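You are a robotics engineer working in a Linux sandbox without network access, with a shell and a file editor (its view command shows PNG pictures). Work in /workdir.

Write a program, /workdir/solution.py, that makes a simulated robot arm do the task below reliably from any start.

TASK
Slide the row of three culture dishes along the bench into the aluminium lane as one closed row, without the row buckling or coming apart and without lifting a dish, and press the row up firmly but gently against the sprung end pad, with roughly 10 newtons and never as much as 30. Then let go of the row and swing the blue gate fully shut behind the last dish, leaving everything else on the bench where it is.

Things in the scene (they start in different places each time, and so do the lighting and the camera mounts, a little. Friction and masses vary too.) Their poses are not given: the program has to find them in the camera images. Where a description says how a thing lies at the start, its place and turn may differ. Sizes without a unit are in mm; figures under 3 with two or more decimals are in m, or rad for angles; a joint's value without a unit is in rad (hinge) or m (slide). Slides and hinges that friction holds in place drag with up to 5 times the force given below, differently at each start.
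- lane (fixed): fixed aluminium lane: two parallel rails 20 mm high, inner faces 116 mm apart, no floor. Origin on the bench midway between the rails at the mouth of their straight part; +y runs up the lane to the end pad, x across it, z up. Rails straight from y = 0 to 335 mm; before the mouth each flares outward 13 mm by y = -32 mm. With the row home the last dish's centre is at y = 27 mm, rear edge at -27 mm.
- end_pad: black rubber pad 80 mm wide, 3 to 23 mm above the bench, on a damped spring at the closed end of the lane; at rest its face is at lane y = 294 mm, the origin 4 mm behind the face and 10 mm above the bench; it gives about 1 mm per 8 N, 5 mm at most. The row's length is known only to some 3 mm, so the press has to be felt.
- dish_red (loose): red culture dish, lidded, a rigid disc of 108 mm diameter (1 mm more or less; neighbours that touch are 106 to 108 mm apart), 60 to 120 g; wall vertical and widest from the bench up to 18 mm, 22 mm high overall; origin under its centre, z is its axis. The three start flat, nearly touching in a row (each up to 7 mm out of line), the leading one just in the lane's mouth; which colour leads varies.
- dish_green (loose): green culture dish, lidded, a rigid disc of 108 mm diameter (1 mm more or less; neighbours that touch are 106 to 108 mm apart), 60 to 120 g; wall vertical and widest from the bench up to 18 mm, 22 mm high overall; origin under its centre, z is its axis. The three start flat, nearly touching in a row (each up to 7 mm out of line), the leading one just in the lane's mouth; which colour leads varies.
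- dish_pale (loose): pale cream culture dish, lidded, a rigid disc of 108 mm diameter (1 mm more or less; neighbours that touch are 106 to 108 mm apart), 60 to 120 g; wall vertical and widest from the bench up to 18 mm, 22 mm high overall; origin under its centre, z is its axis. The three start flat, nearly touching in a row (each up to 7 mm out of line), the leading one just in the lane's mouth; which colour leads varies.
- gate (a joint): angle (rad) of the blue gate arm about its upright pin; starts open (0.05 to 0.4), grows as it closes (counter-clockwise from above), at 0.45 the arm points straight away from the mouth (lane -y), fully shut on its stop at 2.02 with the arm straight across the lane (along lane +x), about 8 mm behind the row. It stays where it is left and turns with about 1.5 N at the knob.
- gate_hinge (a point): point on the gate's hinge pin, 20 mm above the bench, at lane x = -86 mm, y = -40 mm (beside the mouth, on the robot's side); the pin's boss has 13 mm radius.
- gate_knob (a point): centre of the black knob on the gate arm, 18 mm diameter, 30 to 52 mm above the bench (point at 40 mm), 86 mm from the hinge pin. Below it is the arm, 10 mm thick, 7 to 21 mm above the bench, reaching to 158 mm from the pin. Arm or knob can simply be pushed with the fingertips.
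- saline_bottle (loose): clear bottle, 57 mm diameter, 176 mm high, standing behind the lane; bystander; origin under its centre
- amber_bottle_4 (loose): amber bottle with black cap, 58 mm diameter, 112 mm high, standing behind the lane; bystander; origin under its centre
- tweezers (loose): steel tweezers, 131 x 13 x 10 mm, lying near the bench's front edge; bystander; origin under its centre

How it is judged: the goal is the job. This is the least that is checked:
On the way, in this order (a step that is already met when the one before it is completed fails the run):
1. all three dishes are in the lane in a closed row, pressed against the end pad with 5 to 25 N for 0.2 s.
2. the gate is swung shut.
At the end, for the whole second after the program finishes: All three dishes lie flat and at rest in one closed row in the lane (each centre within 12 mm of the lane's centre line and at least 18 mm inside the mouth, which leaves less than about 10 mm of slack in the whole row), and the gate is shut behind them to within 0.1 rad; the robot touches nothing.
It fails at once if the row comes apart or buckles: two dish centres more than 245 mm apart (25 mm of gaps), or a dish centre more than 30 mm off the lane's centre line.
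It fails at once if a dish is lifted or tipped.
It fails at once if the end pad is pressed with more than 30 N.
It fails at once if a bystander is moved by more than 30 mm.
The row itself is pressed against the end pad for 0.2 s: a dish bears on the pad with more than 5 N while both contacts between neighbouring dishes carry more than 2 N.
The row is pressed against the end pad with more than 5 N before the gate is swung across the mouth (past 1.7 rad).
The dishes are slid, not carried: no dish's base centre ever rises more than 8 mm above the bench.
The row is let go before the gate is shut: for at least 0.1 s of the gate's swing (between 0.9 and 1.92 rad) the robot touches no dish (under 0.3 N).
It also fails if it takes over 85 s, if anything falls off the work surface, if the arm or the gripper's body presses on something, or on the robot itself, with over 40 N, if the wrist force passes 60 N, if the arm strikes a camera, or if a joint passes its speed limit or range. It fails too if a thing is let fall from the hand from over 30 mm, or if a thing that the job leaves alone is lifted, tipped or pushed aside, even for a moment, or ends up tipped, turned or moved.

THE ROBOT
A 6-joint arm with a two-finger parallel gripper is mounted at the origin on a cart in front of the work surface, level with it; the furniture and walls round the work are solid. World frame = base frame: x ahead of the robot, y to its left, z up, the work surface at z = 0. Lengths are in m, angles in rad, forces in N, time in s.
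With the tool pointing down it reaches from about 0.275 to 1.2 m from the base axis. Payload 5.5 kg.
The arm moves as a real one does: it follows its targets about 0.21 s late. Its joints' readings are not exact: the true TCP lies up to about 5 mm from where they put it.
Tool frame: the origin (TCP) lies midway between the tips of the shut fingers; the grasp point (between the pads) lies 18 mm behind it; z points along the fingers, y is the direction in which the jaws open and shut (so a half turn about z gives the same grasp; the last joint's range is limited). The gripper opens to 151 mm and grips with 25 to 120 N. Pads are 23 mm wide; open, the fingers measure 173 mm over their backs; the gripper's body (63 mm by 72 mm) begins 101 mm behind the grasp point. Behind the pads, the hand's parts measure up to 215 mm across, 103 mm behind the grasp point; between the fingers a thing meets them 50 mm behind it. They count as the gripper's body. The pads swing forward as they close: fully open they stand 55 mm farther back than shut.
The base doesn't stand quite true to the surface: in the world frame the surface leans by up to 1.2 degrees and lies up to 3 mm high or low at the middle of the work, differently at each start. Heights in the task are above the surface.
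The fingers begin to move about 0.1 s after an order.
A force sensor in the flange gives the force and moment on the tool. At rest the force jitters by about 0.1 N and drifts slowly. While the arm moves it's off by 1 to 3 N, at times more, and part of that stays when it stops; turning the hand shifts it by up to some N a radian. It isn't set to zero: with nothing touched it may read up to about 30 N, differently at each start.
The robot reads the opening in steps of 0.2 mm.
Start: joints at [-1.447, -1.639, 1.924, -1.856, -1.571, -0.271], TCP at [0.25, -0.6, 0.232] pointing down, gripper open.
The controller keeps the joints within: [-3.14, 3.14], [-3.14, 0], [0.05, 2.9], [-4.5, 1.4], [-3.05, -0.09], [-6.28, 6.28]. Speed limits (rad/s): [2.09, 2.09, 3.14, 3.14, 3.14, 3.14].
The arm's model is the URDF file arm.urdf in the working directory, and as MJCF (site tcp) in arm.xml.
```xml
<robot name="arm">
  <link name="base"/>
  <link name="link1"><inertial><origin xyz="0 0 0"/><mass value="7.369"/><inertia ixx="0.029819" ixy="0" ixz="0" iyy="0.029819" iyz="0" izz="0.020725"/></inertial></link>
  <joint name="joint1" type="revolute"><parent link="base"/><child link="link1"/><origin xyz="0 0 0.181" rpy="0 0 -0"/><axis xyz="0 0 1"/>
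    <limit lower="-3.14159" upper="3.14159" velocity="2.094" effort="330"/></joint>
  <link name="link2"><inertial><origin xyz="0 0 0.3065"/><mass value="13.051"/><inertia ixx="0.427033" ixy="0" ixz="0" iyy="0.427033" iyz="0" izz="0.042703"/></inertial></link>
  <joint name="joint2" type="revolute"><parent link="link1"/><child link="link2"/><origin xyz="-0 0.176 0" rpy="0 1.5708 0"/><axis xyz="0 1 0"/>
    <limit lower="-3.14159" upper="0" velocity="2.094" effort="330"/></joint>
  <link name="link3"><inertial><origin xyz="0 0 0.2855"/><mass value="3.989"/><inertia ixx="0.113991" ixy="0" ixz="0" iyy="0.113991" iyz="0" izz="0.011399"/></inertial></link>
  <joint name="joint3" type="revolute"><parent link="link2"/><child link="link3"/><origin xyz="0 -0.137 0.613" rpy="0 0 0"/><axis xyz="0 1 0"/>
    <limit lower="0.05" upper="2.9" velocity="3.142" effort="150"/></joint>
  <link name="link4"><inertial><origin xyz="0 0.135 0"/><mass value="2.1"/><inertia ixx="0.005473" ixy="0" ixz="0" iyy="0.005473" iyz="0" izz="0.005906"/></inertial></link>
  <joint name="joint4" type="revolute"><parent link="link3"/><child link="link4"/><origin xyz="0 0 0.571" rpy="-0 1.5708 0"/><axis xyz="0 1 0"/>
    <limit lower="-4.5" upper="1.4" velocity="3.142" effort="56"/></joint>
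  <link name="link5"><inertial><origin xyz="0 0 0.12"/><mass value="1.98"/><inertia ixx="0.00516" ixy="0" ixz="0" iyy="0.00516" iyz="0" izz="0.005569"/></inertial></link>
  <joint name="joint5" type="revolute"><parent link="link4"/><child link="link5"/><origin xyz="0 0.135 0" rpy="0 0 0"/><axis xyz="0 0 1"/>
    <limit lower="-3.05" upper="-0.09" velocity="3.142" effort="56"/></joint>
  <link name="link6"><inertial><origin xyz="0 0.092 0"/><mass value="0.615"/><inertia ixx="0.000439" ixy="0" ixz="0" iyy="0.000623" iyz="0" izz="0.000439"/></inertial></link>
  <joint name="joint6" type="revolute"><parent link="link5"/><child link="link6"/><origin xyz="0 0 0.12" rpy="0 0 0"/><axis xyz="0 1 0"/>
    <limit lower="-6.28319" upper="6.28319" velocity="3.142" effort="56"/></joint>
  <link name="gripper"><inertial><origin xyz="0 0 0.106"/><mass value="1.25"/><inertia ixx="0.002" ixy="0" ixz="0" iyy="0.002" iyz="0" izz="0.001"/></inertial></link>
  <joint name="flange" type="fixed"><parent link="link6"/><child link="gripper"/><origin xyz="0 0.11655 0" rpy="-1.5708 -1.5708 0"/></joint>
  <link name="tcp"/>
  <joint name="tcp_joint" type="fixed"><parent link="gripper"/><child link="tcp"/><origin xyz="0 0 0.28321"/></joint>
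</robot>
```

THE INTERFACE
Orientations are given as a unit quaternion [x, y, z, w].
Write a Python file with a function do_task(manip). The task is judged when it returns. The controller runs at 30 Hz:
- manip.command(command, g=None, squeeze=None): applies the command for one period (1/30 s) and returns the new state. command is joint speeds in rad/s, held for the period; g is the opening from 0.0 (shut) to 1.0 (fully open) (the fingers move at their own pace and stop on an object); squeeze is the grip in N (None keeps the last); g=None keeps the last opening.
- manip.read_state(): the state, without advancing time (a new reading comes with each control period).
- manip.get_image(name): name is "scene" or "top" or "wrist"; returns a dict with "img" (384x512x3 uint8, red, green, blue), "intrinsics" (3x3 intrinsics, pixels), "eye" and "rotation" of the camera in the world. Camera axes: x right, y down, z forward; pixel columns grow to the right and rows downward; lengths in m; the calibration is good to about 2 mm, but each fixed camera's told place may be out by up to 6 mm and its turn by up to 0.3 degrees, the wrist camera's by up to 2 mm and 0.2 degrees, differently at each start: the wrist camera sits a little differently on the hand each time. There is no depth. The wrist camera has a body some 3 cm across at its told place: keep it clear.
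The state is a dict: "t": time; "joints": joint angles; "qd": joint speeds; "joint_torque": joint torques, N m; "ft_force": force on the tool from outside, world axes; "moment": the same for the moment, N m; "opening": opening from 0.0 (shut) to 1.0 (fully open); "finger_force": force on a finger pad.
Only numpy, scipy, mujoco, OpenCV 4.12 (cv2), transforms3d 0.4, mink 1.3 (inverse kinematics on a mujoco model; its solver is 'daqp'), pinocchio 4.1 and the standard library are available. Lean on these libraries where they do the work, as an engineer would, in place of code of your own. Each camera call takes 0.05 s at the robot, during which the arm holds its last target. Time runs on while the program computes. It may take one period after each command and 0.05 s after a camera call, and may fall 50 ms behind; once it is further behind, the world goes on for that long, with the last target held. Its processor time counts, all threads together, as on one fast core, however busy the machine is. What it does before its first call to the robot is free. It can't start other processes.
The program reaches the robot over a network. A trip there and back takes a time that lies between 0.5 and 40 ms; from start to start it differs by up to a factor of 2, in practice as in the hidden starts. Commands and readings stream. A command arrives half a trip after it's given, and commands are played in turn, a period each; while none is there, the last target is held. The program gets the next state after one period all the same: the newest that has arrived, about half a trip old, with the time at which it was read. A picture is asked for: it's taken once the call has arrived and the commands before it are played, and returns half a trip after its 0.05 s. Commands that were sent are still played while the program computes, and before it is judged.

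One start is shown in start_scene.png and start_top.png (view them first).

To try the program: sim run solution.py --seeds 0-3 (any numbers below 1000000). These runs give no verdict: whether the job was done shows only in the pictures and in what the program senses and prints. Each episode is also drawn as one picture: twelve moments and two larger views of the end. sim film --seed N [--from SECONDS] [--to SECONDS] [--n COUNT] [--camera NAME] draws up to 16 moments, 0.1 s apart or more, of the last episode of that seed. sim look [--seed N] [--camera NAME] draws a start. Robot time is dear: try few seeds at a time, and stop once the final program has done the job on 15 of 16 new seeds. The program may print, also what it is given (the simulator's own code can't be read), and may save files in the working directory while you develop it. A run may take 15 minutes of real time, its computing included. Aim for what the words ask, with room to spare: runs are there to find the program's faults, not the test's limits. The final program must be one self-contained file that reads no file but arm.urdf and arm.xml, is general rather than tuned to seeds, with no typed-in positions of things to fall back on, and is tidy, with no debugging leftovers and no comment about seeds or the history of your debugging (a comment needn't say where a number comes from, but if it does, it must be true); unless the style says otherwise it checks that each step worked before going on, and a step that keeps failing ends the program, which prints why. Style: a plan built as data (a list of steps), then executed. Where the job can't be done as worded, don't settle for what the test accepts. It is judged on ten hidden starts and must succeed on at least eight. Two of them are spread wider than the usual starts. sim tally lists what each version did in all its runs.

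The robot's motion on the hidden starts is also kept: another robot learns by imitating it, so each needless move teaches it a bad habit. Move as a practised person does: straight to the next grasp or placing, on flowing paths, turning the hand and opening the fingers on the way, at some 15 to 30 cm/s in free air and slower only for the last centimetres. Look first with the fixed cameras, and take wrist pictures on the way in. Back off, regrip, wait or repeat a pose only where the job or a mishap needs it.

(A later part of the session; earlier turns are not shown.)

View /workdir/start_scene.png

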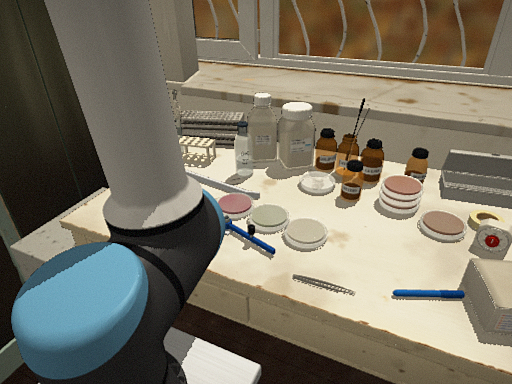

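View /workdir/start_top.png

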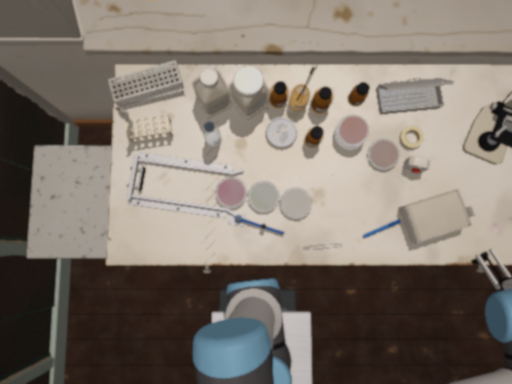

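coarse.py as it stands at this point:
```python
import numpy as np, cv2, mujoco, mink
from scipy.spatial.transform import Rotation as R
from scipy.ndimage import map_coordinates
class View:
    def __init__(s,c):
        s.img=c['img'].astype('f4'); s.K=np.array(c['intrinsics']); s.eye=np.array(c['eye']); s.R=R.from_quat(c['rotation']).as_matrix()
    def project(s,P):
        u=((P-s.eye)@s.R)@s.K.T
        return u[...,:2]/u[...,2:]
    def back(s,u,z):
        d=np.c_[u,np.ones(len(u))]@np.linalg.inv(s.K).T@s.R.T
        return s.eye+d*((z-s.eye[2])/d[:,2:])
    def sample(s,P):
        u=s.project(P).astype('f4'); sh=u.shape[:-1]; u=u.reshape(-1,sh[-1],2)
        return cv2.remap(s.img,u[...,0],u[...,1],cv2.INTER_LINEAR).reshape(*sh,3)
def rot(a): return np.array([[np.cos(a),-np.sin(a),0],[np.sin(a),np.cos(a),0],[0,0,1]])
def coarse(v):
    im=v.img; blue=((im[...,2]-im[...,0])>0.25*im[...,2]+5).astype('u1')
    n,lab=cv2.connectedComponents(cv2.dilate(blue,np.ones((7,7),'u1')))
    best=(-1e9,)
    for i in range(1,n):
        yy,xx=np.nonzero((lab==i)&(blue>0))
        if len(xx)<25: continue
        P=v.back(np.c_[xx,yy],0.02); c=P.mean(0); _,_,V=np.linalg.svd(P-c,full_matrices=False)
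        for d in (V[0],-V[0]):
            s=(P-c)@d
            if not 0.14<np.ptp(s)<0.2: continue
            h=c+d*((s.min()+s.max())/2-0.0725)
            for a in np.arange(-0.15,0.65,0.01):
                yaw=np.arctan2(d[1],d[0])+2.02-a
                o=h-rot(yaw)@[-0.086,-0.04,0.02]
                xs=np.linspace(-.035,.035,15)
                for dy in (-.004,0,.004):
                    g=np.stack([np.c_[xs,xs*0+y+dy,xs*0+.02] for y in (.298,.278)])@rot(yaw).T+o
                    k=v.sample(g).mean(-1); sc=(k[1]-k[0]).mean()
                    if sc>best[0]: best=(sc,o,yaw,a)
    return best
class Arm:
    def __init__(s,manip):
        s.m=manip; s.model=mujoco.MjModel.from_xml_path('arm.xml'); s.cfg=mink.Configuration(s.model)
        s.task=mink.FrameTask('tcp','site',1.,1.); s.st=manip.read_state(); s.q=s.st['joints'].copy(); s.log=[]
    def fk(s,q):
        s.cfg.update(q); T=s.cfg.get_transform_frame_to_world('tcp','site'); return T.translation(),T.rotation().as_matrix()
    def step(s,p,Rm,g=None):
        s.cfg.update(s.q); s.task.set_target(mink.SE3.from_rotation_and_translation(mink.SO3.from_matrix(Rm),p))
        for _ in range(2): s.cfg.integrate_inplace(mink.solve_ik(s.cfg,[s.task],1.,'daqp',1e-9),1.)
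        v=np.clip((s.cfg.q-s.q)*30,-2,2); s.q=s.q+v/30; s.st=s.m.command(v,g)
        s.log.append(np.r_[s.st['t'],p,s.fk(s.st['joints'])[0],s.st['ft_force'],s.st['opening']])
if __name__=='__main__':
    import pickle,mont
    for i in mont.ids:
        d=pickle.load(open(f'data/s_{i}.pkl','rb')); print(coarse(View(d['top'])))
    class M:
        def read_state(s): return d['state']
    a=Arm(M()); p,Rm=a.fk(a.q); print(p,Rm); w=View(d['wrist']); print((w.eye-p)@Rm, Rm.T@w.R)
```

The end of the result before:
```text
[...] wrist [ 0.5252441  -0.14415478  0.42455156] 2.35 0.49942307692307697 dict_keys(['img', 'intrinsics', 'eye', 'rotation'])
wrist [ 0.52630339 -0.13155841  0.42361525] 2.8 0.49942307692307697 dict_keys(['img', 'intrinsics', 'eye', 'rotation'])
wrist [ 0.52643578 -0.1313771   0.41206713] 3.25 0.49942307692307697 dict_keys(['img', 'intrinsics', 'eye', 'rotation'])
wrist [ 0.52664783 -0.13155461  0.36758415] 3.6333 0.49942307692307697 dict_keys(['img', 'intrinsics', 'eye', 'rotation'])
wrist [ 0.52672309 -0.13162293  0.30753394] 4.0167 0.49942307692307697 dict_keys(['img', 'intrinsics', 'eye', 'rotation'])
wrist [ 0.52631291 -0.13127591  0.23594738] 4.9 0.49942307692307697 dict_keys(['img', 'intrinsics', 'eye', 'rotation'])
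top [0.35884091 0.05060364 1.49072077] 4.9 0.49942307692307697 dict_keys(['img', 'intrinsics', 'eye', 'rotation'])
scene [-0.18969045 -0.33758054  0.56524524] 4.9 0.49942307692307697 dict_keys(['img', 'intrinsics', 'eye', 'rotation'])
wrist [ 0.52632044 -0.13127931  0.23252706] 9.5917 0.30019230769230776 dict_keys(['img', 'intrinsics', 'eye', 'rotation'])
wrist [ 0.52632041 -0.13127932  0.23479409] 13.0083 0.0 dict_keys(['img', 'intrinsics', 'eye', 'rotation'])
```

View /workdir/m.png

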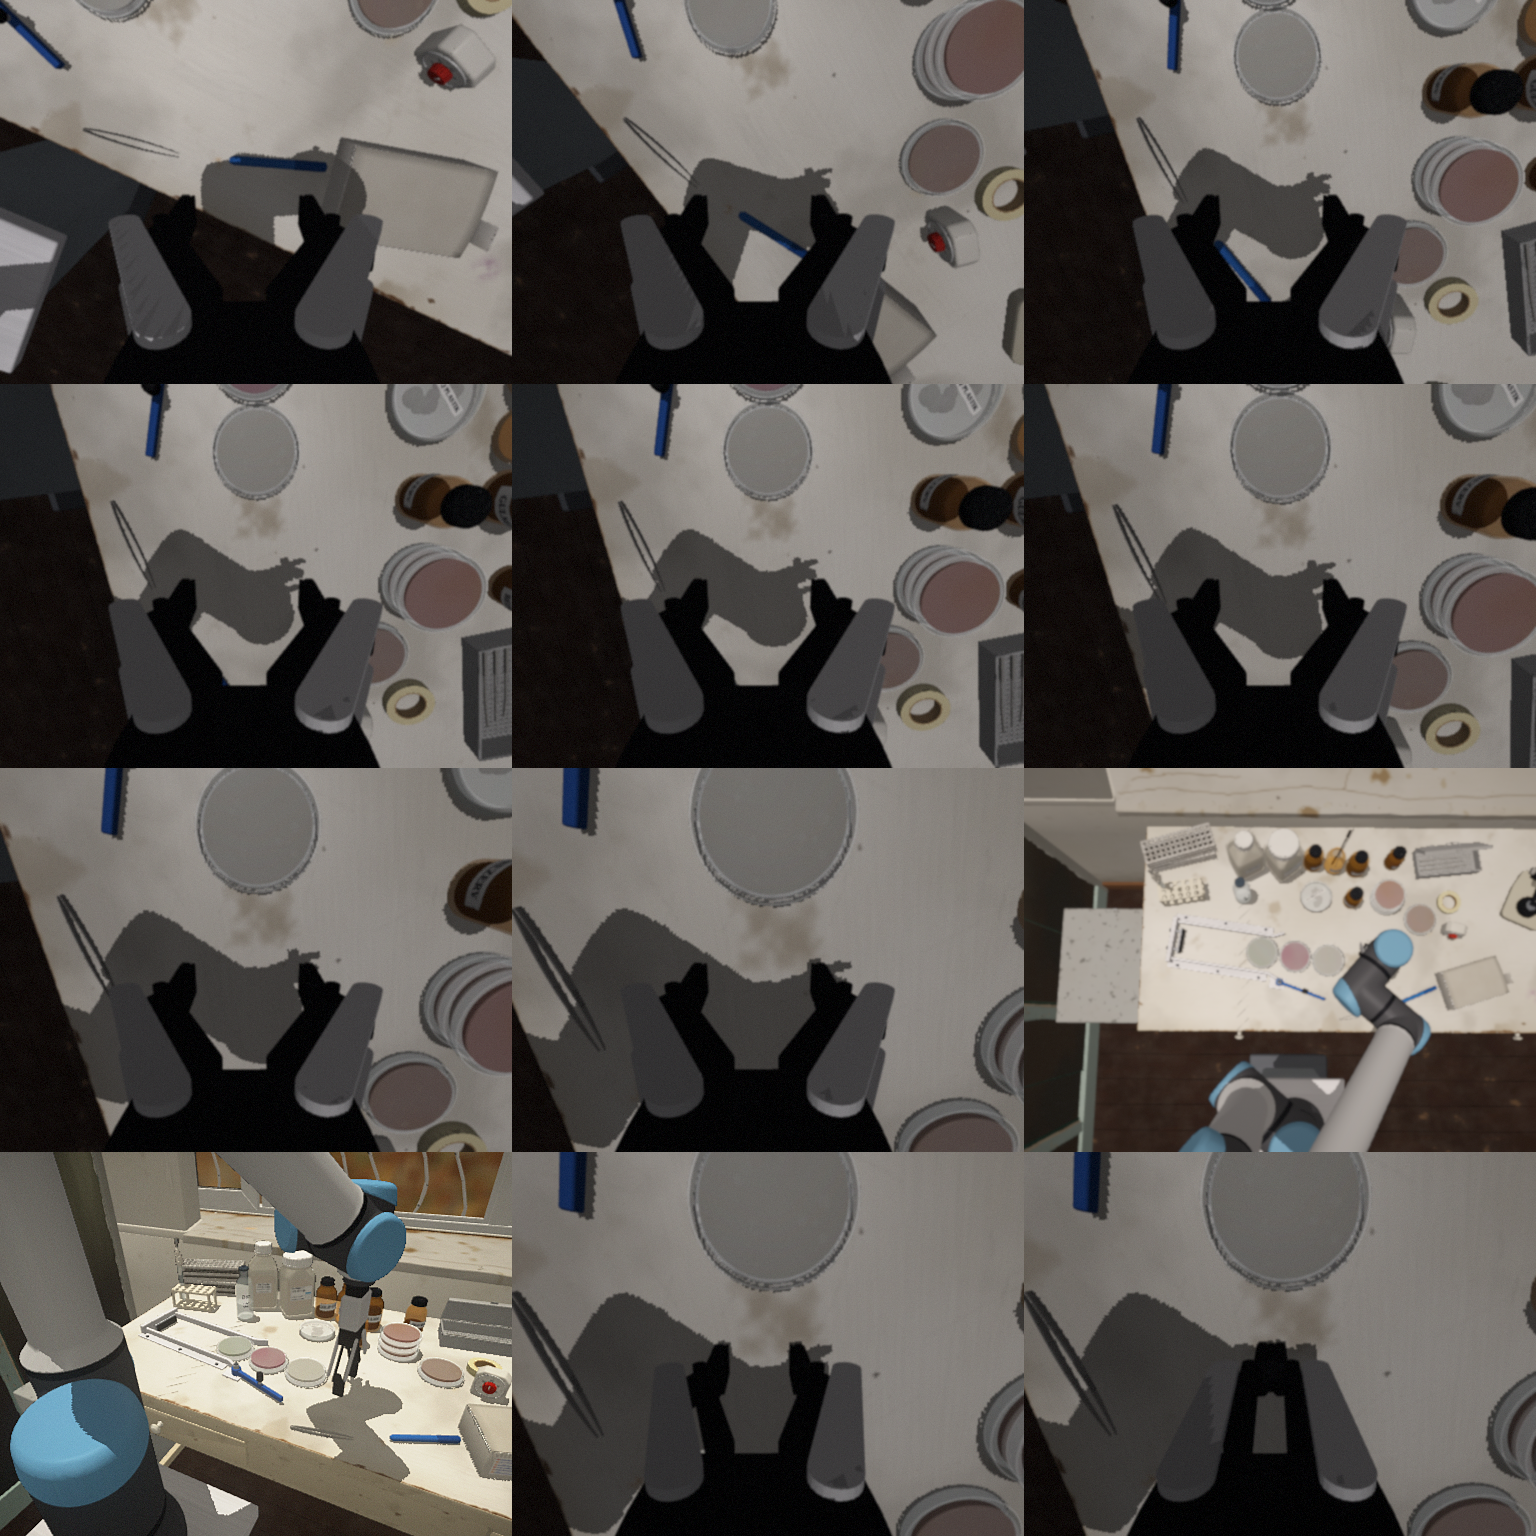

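```bash
cd /workdir; python -c "
import pickle,cv2,numpy as np
top,pics,log,o,yaw=pickle.load(open('data/dev1.pkl','rb'))
L=[p[1]['img'][...,::-1] for p in pics]
Z=lambda im,s:cv2.resize(im,None,fx=s,fy=s,interpolation=cv2.INTER_CUBIC)
g=lambda im:np.clip((im/255.)**.7*300,0,255).astype('u1')
a=g(Z(L[7][0:260,150:370],4));b=g(Z(L[3][0:130,200:310],8))
c=Z(L[9][130:260,70:290],4);d=g(Z(L[10][170:300,150:370],4))
cv2.imwrite('m.png',np.vstack([np.hstack([a,b]),np.hstack([c,d])]))
log=np.array(log);np.set_printoptions(precision=4,suppress=True,linewidth=200);print(log[:240:4])"
```

View /workdir/m.png

```text
[[  0.0833   0.2502  -0.5998   0.232    0.25    -0.6      0.232    2.4603   3.9477  -6.9707   1.0002]
 [  0.2167   0.2543  -0.5937   0.2315   0.2504  -0.5995   0.232    1.6644   4.1147  -7.2437   0.9585]
 [  0.35     0.2633  -0.5805   0.2304   0.2532  -0.5954   0.2316   1.4212   4.8093  -6.3717   0.8413]
 [  0.4833   0.2765  -0.5612   0.2288   0.26    -0.5854   0.2308   1.6269   3.6988  -7.6696   0.6852]
 [  0.6167   0.2932  -0.5366   0.2267   0.2712  -0.5694   0.2294  -0.7438   4.1458  -8.0834   0.5169]
 [  0.75     0.3127  -0.508    0.2243   0.2861  -0.5479   0.2278  -3.0076   2.8717  -6.2487   0.4994]
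 [  0.8833   0.3344  -0.4763   0.2217   0.3042  -0.5219   0.2256  -3.7633   2.4424  -8.0547   0.4994]
 [  1.0167   0.3574  -0.4426   0.2189   0.3247  -0.4922   0.2232  -2.4756   3.1155  -7.5822   0.4994]
 [  1.15     0.3811  -0.4078   0.216    0.347   -0.4599   0.2205  -4.2499   1.8184  -7.4433   0.4994]
 [  1.2833   0.4048  -0.3731   0.2131   0.3702  -0.4261   0.2176  -8.1952   0.7628  -6.8702   0.4994]
 [  1.4167   0.4278  -0.3393   0.2103   0.3938  -0.3917   0.2147  -8.076   -0.9311  -9.0486   0.4994]
 [  1.55     0.4495  -0.3076   0.2077   0.4169  -0.3578   0.2119  -7.662   -1.6589  -7.239    0.4994]
 [  1.7333   0.469   -0.279    0.2053   0.4432  -0.3185   0.2086  -6.2212  -4.3629  -7.6643   0.4994]
 [  1.8667   0.4857  -0.2545   0.2032   0.4605  -0.293    0.2064  -6.5846  -6.358   -7.7783   0.4994]
 [  2.05     0.4989  -0.2351   0.2016   0.4821  -0.2609   0.2038  -4.2789  -7.8037  -7.407    0.4994]
 [  2.1833   0.5079  -0.2219   0.2005   0.4934  -0.244    0.2024  -6.7211  -8.4746  -7.5996   0.4994]
 [  2.3167   0.512   -0.2159   0.2      0.5028  -0.2299   0.2012  -5.1308  -8.2561  -6.288    0.4994]
 [  2.5      0.5122  -0.2156   0.2      0.5099  -0.2192   0.2003  -4.7267 -10.038   -8.2302   0.4994]
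 [  2.6333   0.5122  -0.2156   0.2      0.5115  -0.2168   0.2001  -4.362   -9.9902  -7.4024   0.4994]
 [  2.7667   0.5122  -0.2156   0.2      0.512   -0.216    0.2     -4.2845  -9.8051  -8.0427   0.4994]
 [  2.95     0.5122  -0.2156   0.1976   0.5122  -0.2157   0.2     -4.5054 -10.2994  -7.449    0.4994]
 [  3.0833   0.5122  -0.2156   0.1878   0.5123  -0.2157   0.1981  -3.5196  -9.7541  -7.0958   0.4994]
 [  3.2167   0.5122  -0.2156   0.1718   0.5124  -0.2158   0.1912  -4.7011 -10.8251  -5.9203   0.4994]
 [  3.4      0.5122  -0.2156   0.1513   0.5123  -0.2157   0.1745  -5.6234 -10.3318  -6.3297   0.4994]
 [  3.5333   0.5122  -0.2156   0.1278   0.5125  -0.2159   0.159   -4.0828  -9.3636  -8.007    0.4994]
 [  3.7167   0.5122  -0.2156   0.1029   0.5125  -0.2159   0.1303  -4.9129 -10.5271  -9.058    0.4994]
 [  3.85     0.5122  -0.2156   0.0782   0.5126  -0.2159   0.1113  -4.3813 -10.6276  -6.2457   0.4994]
 [  3.9833   0.5122  -0.2156   0.0553   0.5127  -0.216    0.0896  -5.4633  -9.6371  -6.2188   0.4994]
 [  4.1667   0.5122  -0.2156   0.0357   0.5124  -0.2158   0.0612  -5.1408 -10.7272  -7.6357   0.4994]
 [  4.3      0.5122  -0.2156   0.0211   0.5125  -0.2158   0.0445  -4.0984 -10.3428  -7.7318   0.4994]
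 [  4.4333   0.5122  -0.2156   0.0131   0.5124  -0.2158   0.0294  -4.9608  -9.3997  -7.7633   0.4994]
 [  4.5667   0.5122  -0.2156   0.012    0.5122  -0.2156   0.019   -4.1771 -10.0107  -8.2957   0.4994]
 [  4.7      0.5122  -0.2156   0.012    0.5121  -0.2156   0.0142  -5.2074  -9.9711  -7.2701   0.4994]
 [  4.8333   0.5122  -0.2156   0.012    0.5122  -0.2156   0.0127  -4.9439 -10.1909  -7.532    0.4994]
 [  5.125    0.5122  -0.2156   0.012    0.5122  -0.2156   0.012   -5.457  -10.1613  -7.6897   0.4994]
 [  5.2583   0.5122  -0.2156   0.012    0.5122  -0.2156   0.012   -5.0472 -10.2709  -7.418    0.4994]
 [  5.3917   0.5122  -0.2156   0.0117   0.5122  -0.2156   0.012   -5.1786 -10.1898  -7.4638   0.4994]
 [  5.525    0.5122  -0.2156   0.0107   0.5122  -0.2156   0.0118  -5.0241 -10.6175  -7.4075   0.4994]
 [  5.6583   0.5122  -0.2156   0.0096   0.5122  -0.2156   0.0111  -4.6906 -10.1917  -7.5553   0.4994]
 [  5.7917   0.5122  -0.2156   0.0085   0.5122  -0.2156   0.0101  -4.5807 -10.593   -7.1054   0.4994]
 [  5.925    0.5122  -0.2156   0.0075   0.5122  -0.2156   0.0091  -4.2464 -10.2071  -7.2323   0.4994]
 [  6.0583   0.5122  -0.2156   0.0064   0.5122  -0.2156   0.008   -4.4777  -9.821   -7.504    0.4994]
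 [  6.1917   0.5122  -0.2156   0.0053   0.5122  -0.2156   0.007   -4.4954 -10.059   -7.8916   0.4994]
 [  6.325    0.5122  -0.2156   0.0043   0.5122  -0.2156   0.0059  -4.5942 -10.1094  -7.3875   0.4994]
 [  6.4583   0.5122  -0.2156   0.0032   0.5122  -0.2156   0.0048  -4.4854  -9.9906  -7.5217   0.4994]
 [  6.5917   0.5122  -0.2156   0.0021   0.5122  -0.2156   0.0038  -4.6862  -9.7936  -7.5081   0.4994]
 [  6.725    0.5122  -0.2156   0.0011   0.5122  -0.2156   0.0027  -4.1464  -9.6215  -7.1453   0.4994]
 [  6.8583   0.5122  -0.2156   0.       0.5122  -0.2156   0.0016  -5.2363  -9.5529  -7.4832   0.4994]
 [  6.9917   0.5122  -0.2156  -0.0011   0.5122  -0.2156   0.0006  -4.8064  -9.5277  -7.2686   0.4994]
 [  7.125    0.5122  -0.2156  -0.0021   0.5122  -0.2156  -0.0005  -5.3825  -9.7191  -6.9829   0.4994]
 [  7.2583   0.5122  -0.2156  -0.0032   0.5122  -0.2156  -0.0016  -4.8393  -9.4519  -7.6244   0.4994]
 [  7.3917   0.5122  -0.2156  -0.0043   0.5122  -0.2156  -0.0026  -4.6353  -9.9856  -7.0907   0.4994]
 [  7.525    0.5122  -0.2156  -0.0053   0.5122  -0.2156  -0.0037  -3.9938  -9.9145  -7.5455   0.4994]
 [  7.6583   0.5122  -0.2156  -0.0064   0.5122  -0.2156  -0.0048  -3.9283  -9.5534  -7.6168   0.4994]
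 [  7.7917   0.5122  -0.2156  -0.0075   0.5122  -0.2156  -0.0058  -3.7819  -9.1507  -7.8563   0.4994]
 [  7.925    0.5122  -0.2156  -0.0085   0.5122  -0.2156  -0.0069  -3.8792  -9.4116  -7.2658   0.4994]
 [  8.0583   0.5122  -0.2156  -0.0083   0.5124  -0.2157  -0.0075 -17.5674   0.7488  27.1522   0.5008]
 [  8.1917   0.5122  -0.2156  -0.0046   0.5123  -0.2157  -0.0074 -10.627   -5.1781   6.1944   0.5008]
 [  8.325    0.5122  -0.2156  -0.0027   0.5122  -0.2156  -0.0059  -4.6284 -11.0558  -6.5769   0.4994]
 [  8.4583   0.5122  -0.2156   0.0039   0.5122  -0.2156  -0.0034  -4.7472 -10.0157  -7.4268   0.4994]]
```

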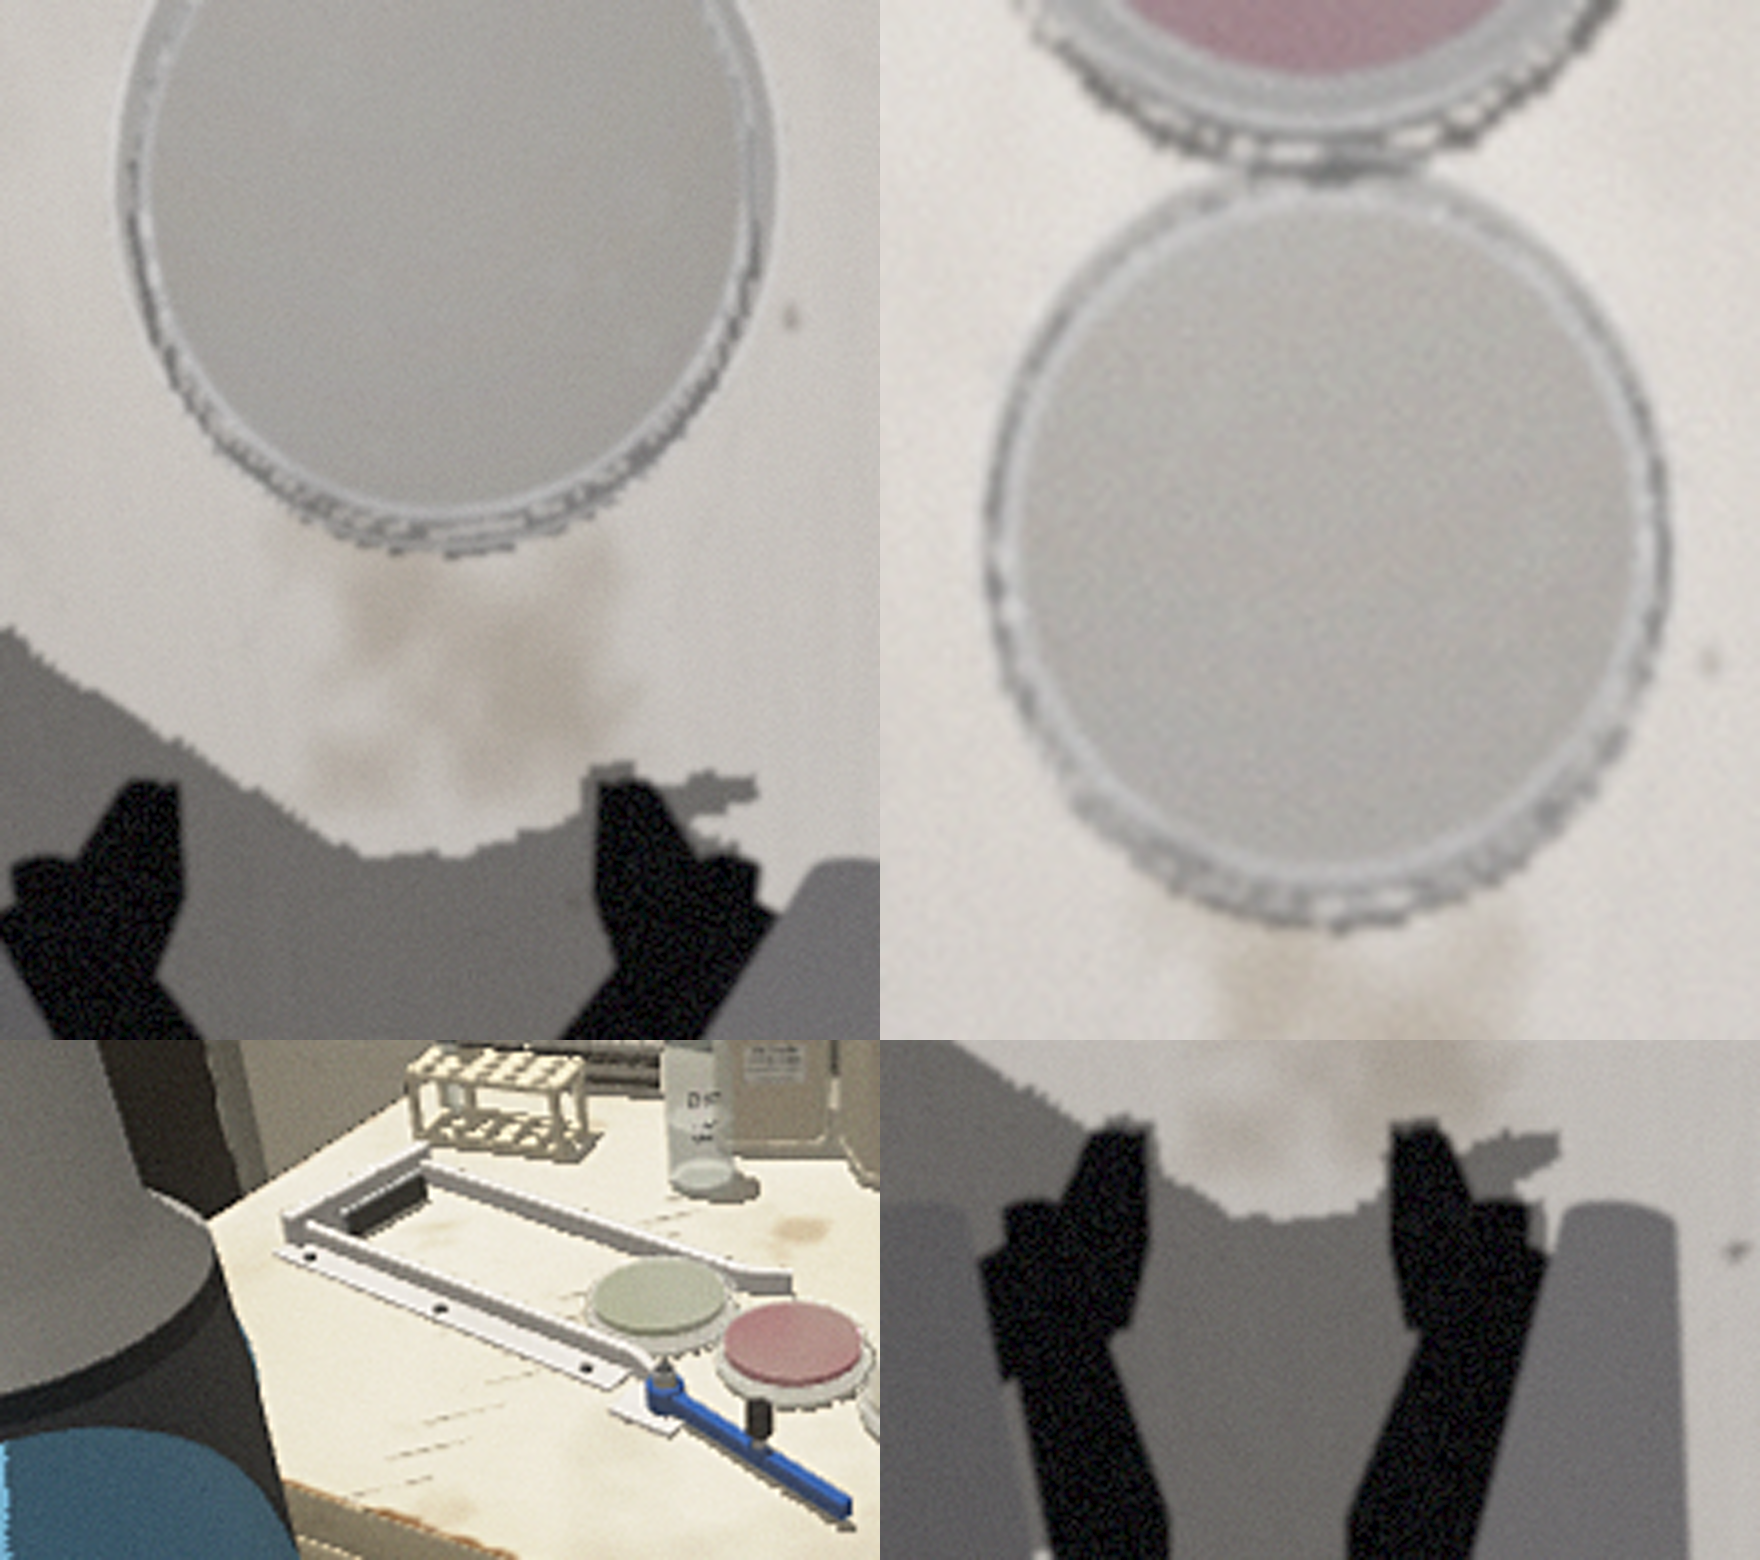

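```bash
cd /workdir; cat > cal.py <<'E'
from coarse import *
import pickle,mont
from scipy.optimize import minimize
def coarse2(v):
    im=cv2.GaussianBlur(v.img,(0,0),.7); ch=(im[...,2]-im[...,0])/(im[...,2]+im[...,0]+40)
    ch=cv2.morphologyEx(ch,cv2.MORPH_TOPHAT,np.ones((15,15),'u1'))
    best=(-1e9,)
    for th in (.07,.11,.16):
      blue=(ch>th).astype('u1')
      n,lab=cv2.connectedComponents(cv2.dilate(blue,np.ones((7,7),'u1')))
      for i in range(1,n):
        yy,xx=np.nonzero((lab==i)&(blue>0))
        if len(xx)<25: continue
        P=v.back(np.c_[xx,yy],0.02); c=P.mean(0); _,_,V=np.linalg.svd(P-c,full_matrices=False)
        for d in (V[0],-V[0]):
            s=(P-c)@d
            if not 0.15<np.ptp(s)<0.19 or ((P-c)@V[1]).std()>.008: continue
            h=c+d*((s.min()+s.max())/2-0.0725)
            for a in np.arange(-0.15,0.65,0.005):
                yaw=np.arctan2(d[1],d[0])+2.02-a
                o=h-rot(yaw)@[-0.086,-0.04,0.02]
                xs=np.linspace(-.042,.042,29)
                for dy in (-.004,-.002,0,.002,.004):
                    g=np.stack([np.c_[xs,xs*0+y+dy,xs*0+.02] for y in (.298,.278)])@rot(yaw).T+o
                    k=v.sample(g).mean(-1); sc=(k[1]-k[0]).mean()
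                    if sc>best[0]: best=(sc,o+rot(yaw)@[0,dy/2,0],yaw,a,th)
    return best
acc=[];bl=[]
for i in mont.ids:
    v=View(pickle.load(open(f'data/s_{i}.pkl','rb'))['top']); sc,o,yaw,a,th=coarse2(v); print(sc,o.round(3),yaw,a,th)
    Y,X=np.meshgrid(np.arange(.38,-.3,-.0005),np.arange(-.16,.12,.0005))
    acc.append(v.sample(np.stack([X,Y,X*0+.003],-1)@rot(yaw).T+o))
    row=[]
    for sx in (-.08,.08):
      for sy in (.027,.162,.297):
        Y,X=np.meshgrid(sy+np.arange(-.009,.009,.0003),sx+np.arange(-.007,.007,.0003))
        g=v.sample(np.stack([X,Y,X*0+.003],-1)@rot(yaw).T+o).mean(-1); g=cv2.GaussianBlur(g,(0,0),6)
        k=g.argmin(); row+=[X.flat[k],Y.flat[k]]
    bl.append(row)
print((np.array(bl)*1e3).round(1)); print(np.median(bl,0)*1e3)
cv2.imwrite('m.png',np.vstack([np.mean(acc,0),acc[2],acc[10]])[...,::-1])
E
python cal.py
```

View /workdir/m.png

```text
134.95128 [0.553 0.077 0.   ] -0.14922651738693507 0.24000000000000035 0.11
107.93941 [ 0.541 -0.021  0.   ] 0.13505307625873794 0.12000000000000025 0.11
132.71786 [0.57  0.075 0.   ] -0.1213193109006 0.29000000000000037 0.07
139.11916 [0.572 0.102 0.   ] 0.02315533042557394 0.28000000000000036 0.07
113.95013 [ 0.564 -0.036  0.   ] -0.13081587377205894 0.38000000000000045 0.07
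114.630226 [0.568 0.045 0.   ] -0.07229014851018725 0.23500000000000035 0.11
102.70799 [0.565 0.125 0.   ] -0.03260595216323517 0.13500000000000026 0.07
124.31849 [0.573 0.073 0.   ] -0.082068144170241 0.27000000000000035 0.07
122.594406 [0.513 0.066 0.   ] 0.08706981546771864 0.26000000000000034 0.07
121.196236 [0.574 0.079 0.   ] 0.08891466179228191 0.29000000000000037 0.16
95.146904 [0.549 0.039 0.   ] -0.10976344188448398 0.10500000000000023 0.11
98.50329 [ 0.518 -0.061  0.   ] -0.1378018572383124 0.3350000000000004 0.16
123.18123 [0.53  0.123 0.   ] -0.08940617249384886 0.36500000000000044 0.07
97.657394 [0.592 0.053 0.   ] -0.07098674488229406 0.3350000000000004 0.07
[[-80.7  30.6 -80.1 167.1 -80.4 302.1  82.6  31.2  82.9 167.4  83.2 303.6]
 [-80.7  29.1 -81.  163.8 -80.1 299.4  80.5  29.4  80.8 163.5  81.1 299.7]
 [-79.8  30.6 -79.2 166.5 -79.5 303.3  82.9  29.7  83.8 166.8  86.8 303. ]
 [-80.4  30.  -80.4 164.1 -81.3 300.   82.9  30.6  82.  165.   81.7 300.9]
 [-80.4  30.3 -80.4 165.6 -81.  300.3  81.1  30.9  80.8 165.6  81.1 300.3]
 [-80.1  30.6 -80.4 165.6 -80.4 300.6  81.7  30.9  81.7 166.5  82.  300.9]
 [-78.9  31.5 -78.9 167.1 -78.3 303.3  84.7  30.3  83.8 166.5  85.6 301.5]
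 [-81.   29.7 -80.7 165.3 -80.7 301.2  82.6  30.   82.9 166.2  83.2 303. ]
 [-80.4  30.9 -80.1 166.5 -79.5 302.1  82.9  30.3  82.6 166.2  83.2 301.5]
 [-79.2  32.1 -78.  168.  -77.4 302.4  82.3  30.9  84.1 165.9  85.9 300.6]
 [-80.7  30.6 -80.7 166.2 -80.4 302.1  82.9  31.2  82.  166.5  81.7 301.5]
 [-78.9  30.9 -78.  165.9 -78.  303.   82.6  30.3  86.8 164.1  82.6 299.7]
 [-79.8  31.8 -78.3 166.8 -76.8 301.5  83.2  29.7  84.7 165.   86.8 299.7]
 [-79.8  30.  -79.8 165.3 -79.5 300.9  82.6  29.1  82.6 165.3  82.9 300.3]]
[-80.25  30.6  -80.1  166.05 -79.8  301.8   82.6   30.3   82.75 166.05
  83.05 300.9 ]
[ WARN:0@8.040] global loadsave.cpp:1063 imwrite_ Unsupported depth image for selected encoder is fallbacked to CV_8U.
```

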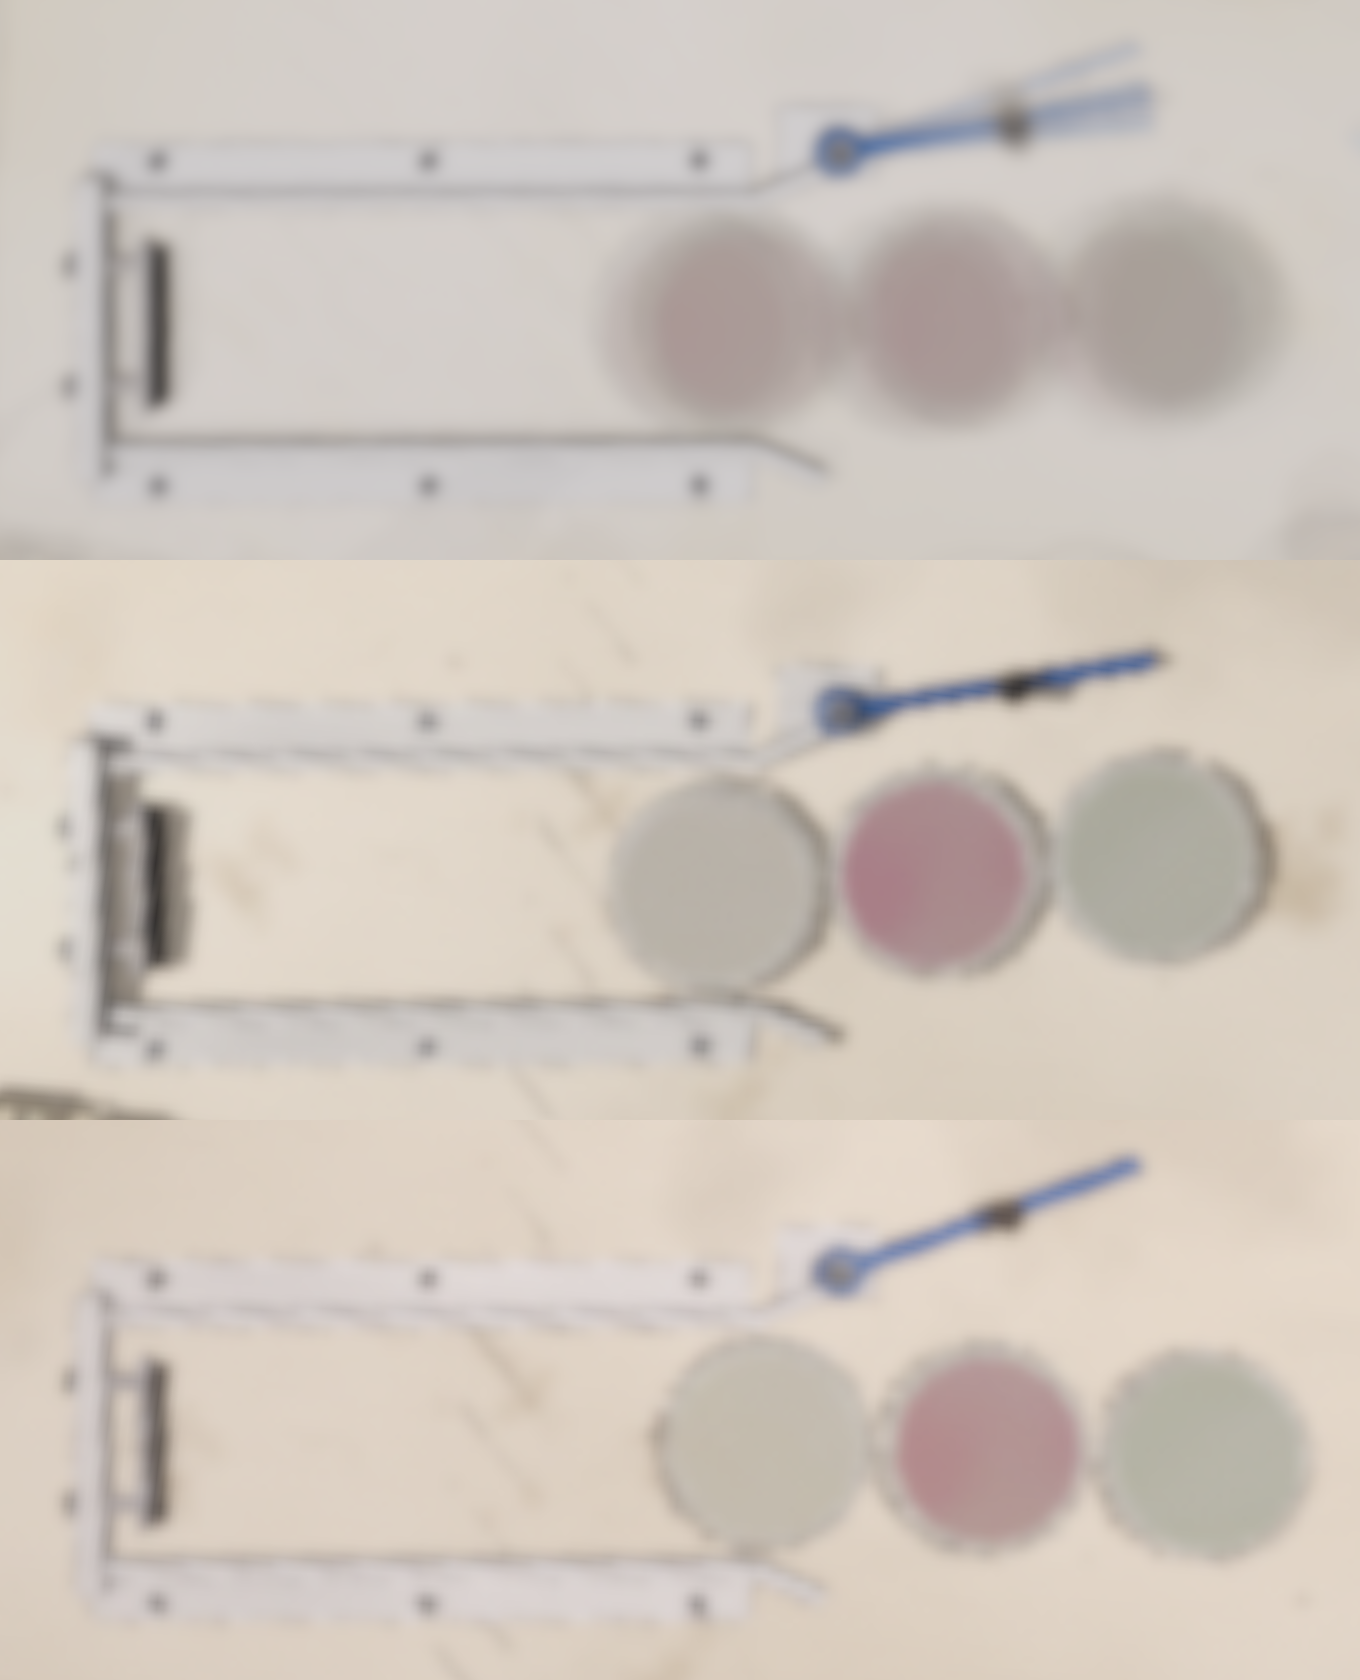

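```bash
cd /workdir; cat > dev2.py <<'E'
exec(open('coarse.py').read().split("if __name__")[0])
exec('def coarse2'+open('cal.py').read().split('def coarse2')[1].split('acc=[]')[0])
import pickle
def do_task(manip):
    a=Arm(manip); top=manip.get_image('top'); sc,o,yaw,ga,_=coarse2(View(top))
    L=lambda x,y,z:o+rot(yaw)@[x,y,z]
    p,Rm=a.fk(a.q); S=dict(p=p,a=np.arctan2(Rm[1,0],Rm[0,0])); pics=[]
    D=np.diag([1.,-1,-1])
    def snap(n='wrist'): c=manip.get_image(n); pics.append((n,c,dict(a.st)))
    def go(p1,a1,T,g=None,at=()):
        n=int(T*30); p0,a0=S['p'],S['a']
        for i in range(1,n+1):
            u=i/n; u=u*u*(3-2*u); a.step(p0+(p1-p0)*u,rot(a0+(a1-a0)*u)@D,g)
            if i in at: snap()
        S['p'],S['a']=p1,a1
    A=yaw+np.pi/2
    go(L(0,-.28,.17),A,1.8,0.38,at=(52,))
    go(L(0,-.26,.045),A,.8,at=(12,22))
    go(L(0,-.03,.045),A,2.2,at=(8,20,27,34,41,48,56,66))
    go(S['p'],A,.4); snap()
    h=int(abs(top['eye'][0]*1e7))%100000
    pickle.dump((top,pics,a.log,o,yaw),open(f'data/f_{h}.pkl','wb'))
E
sim run dev2.py --seeds 1-4 | grep seed;  sim run dev2.py --seeds 7-11 | grep seed; python -c "
import pickle,cv2,numpy as np,glob
L=[]
for f in sorted(glob.glob('data/f_*')):
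  pics=pickle.load(open(f,'rb'))[1]; L.append(np.hstack([pics[i][1]['img'][:210,60:450,::-1] for i in (0,2,4,7,11)]))
cv2.imwrite('m.png',np.vstack(L))"
```

View /workdir/m.png

```text
seed 1: ran (7.4 s, 0.24 s of it while the program computed)
seed 2: ran (7.38 s, 0.23 s of it while the program computed)
seed 3: ran (7.41 s, 0.25 s of it while the program computed)
seed 4: ran (7.56 s, 0.4 s of it while the program computed)
seed 1 drawn, picture: /workdir/pics/film_19_1.png
seed 2 drawn, picture: /workdir/pics/film_19_2.png
seed 3 drawn, picture: /workdir/pics/film_19_3.png
seed 4 drawn, picture: /workdir/pics/film_19_4.png
seed 7: ran (7.37 s, 0.22 s of it while the program computed)
seed 8: ran (7.31 s, 0.15 s of it while the program computed)
seed 9: ran (7.44 s, 0.28 s of it while the program computed)
seed 10: ran (7.42 s, 0.27 s of it while the program computed)
seed 11: ran (7.54 s, 0.38 s of it while the program computed)
seed 7 drawn, picture: /workdir/pics/film_24_7.png
seed 8 drawn, picture: /workdir/pics/film_24_8.png
seed 9 drawn, picture: /workdir/pics/film_24_9.png
seed 10 drawn, picture: /workdir/pics/film_24_10.png
seed 11 drawn, picture: /workdir/pics/film_24_11.png
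```

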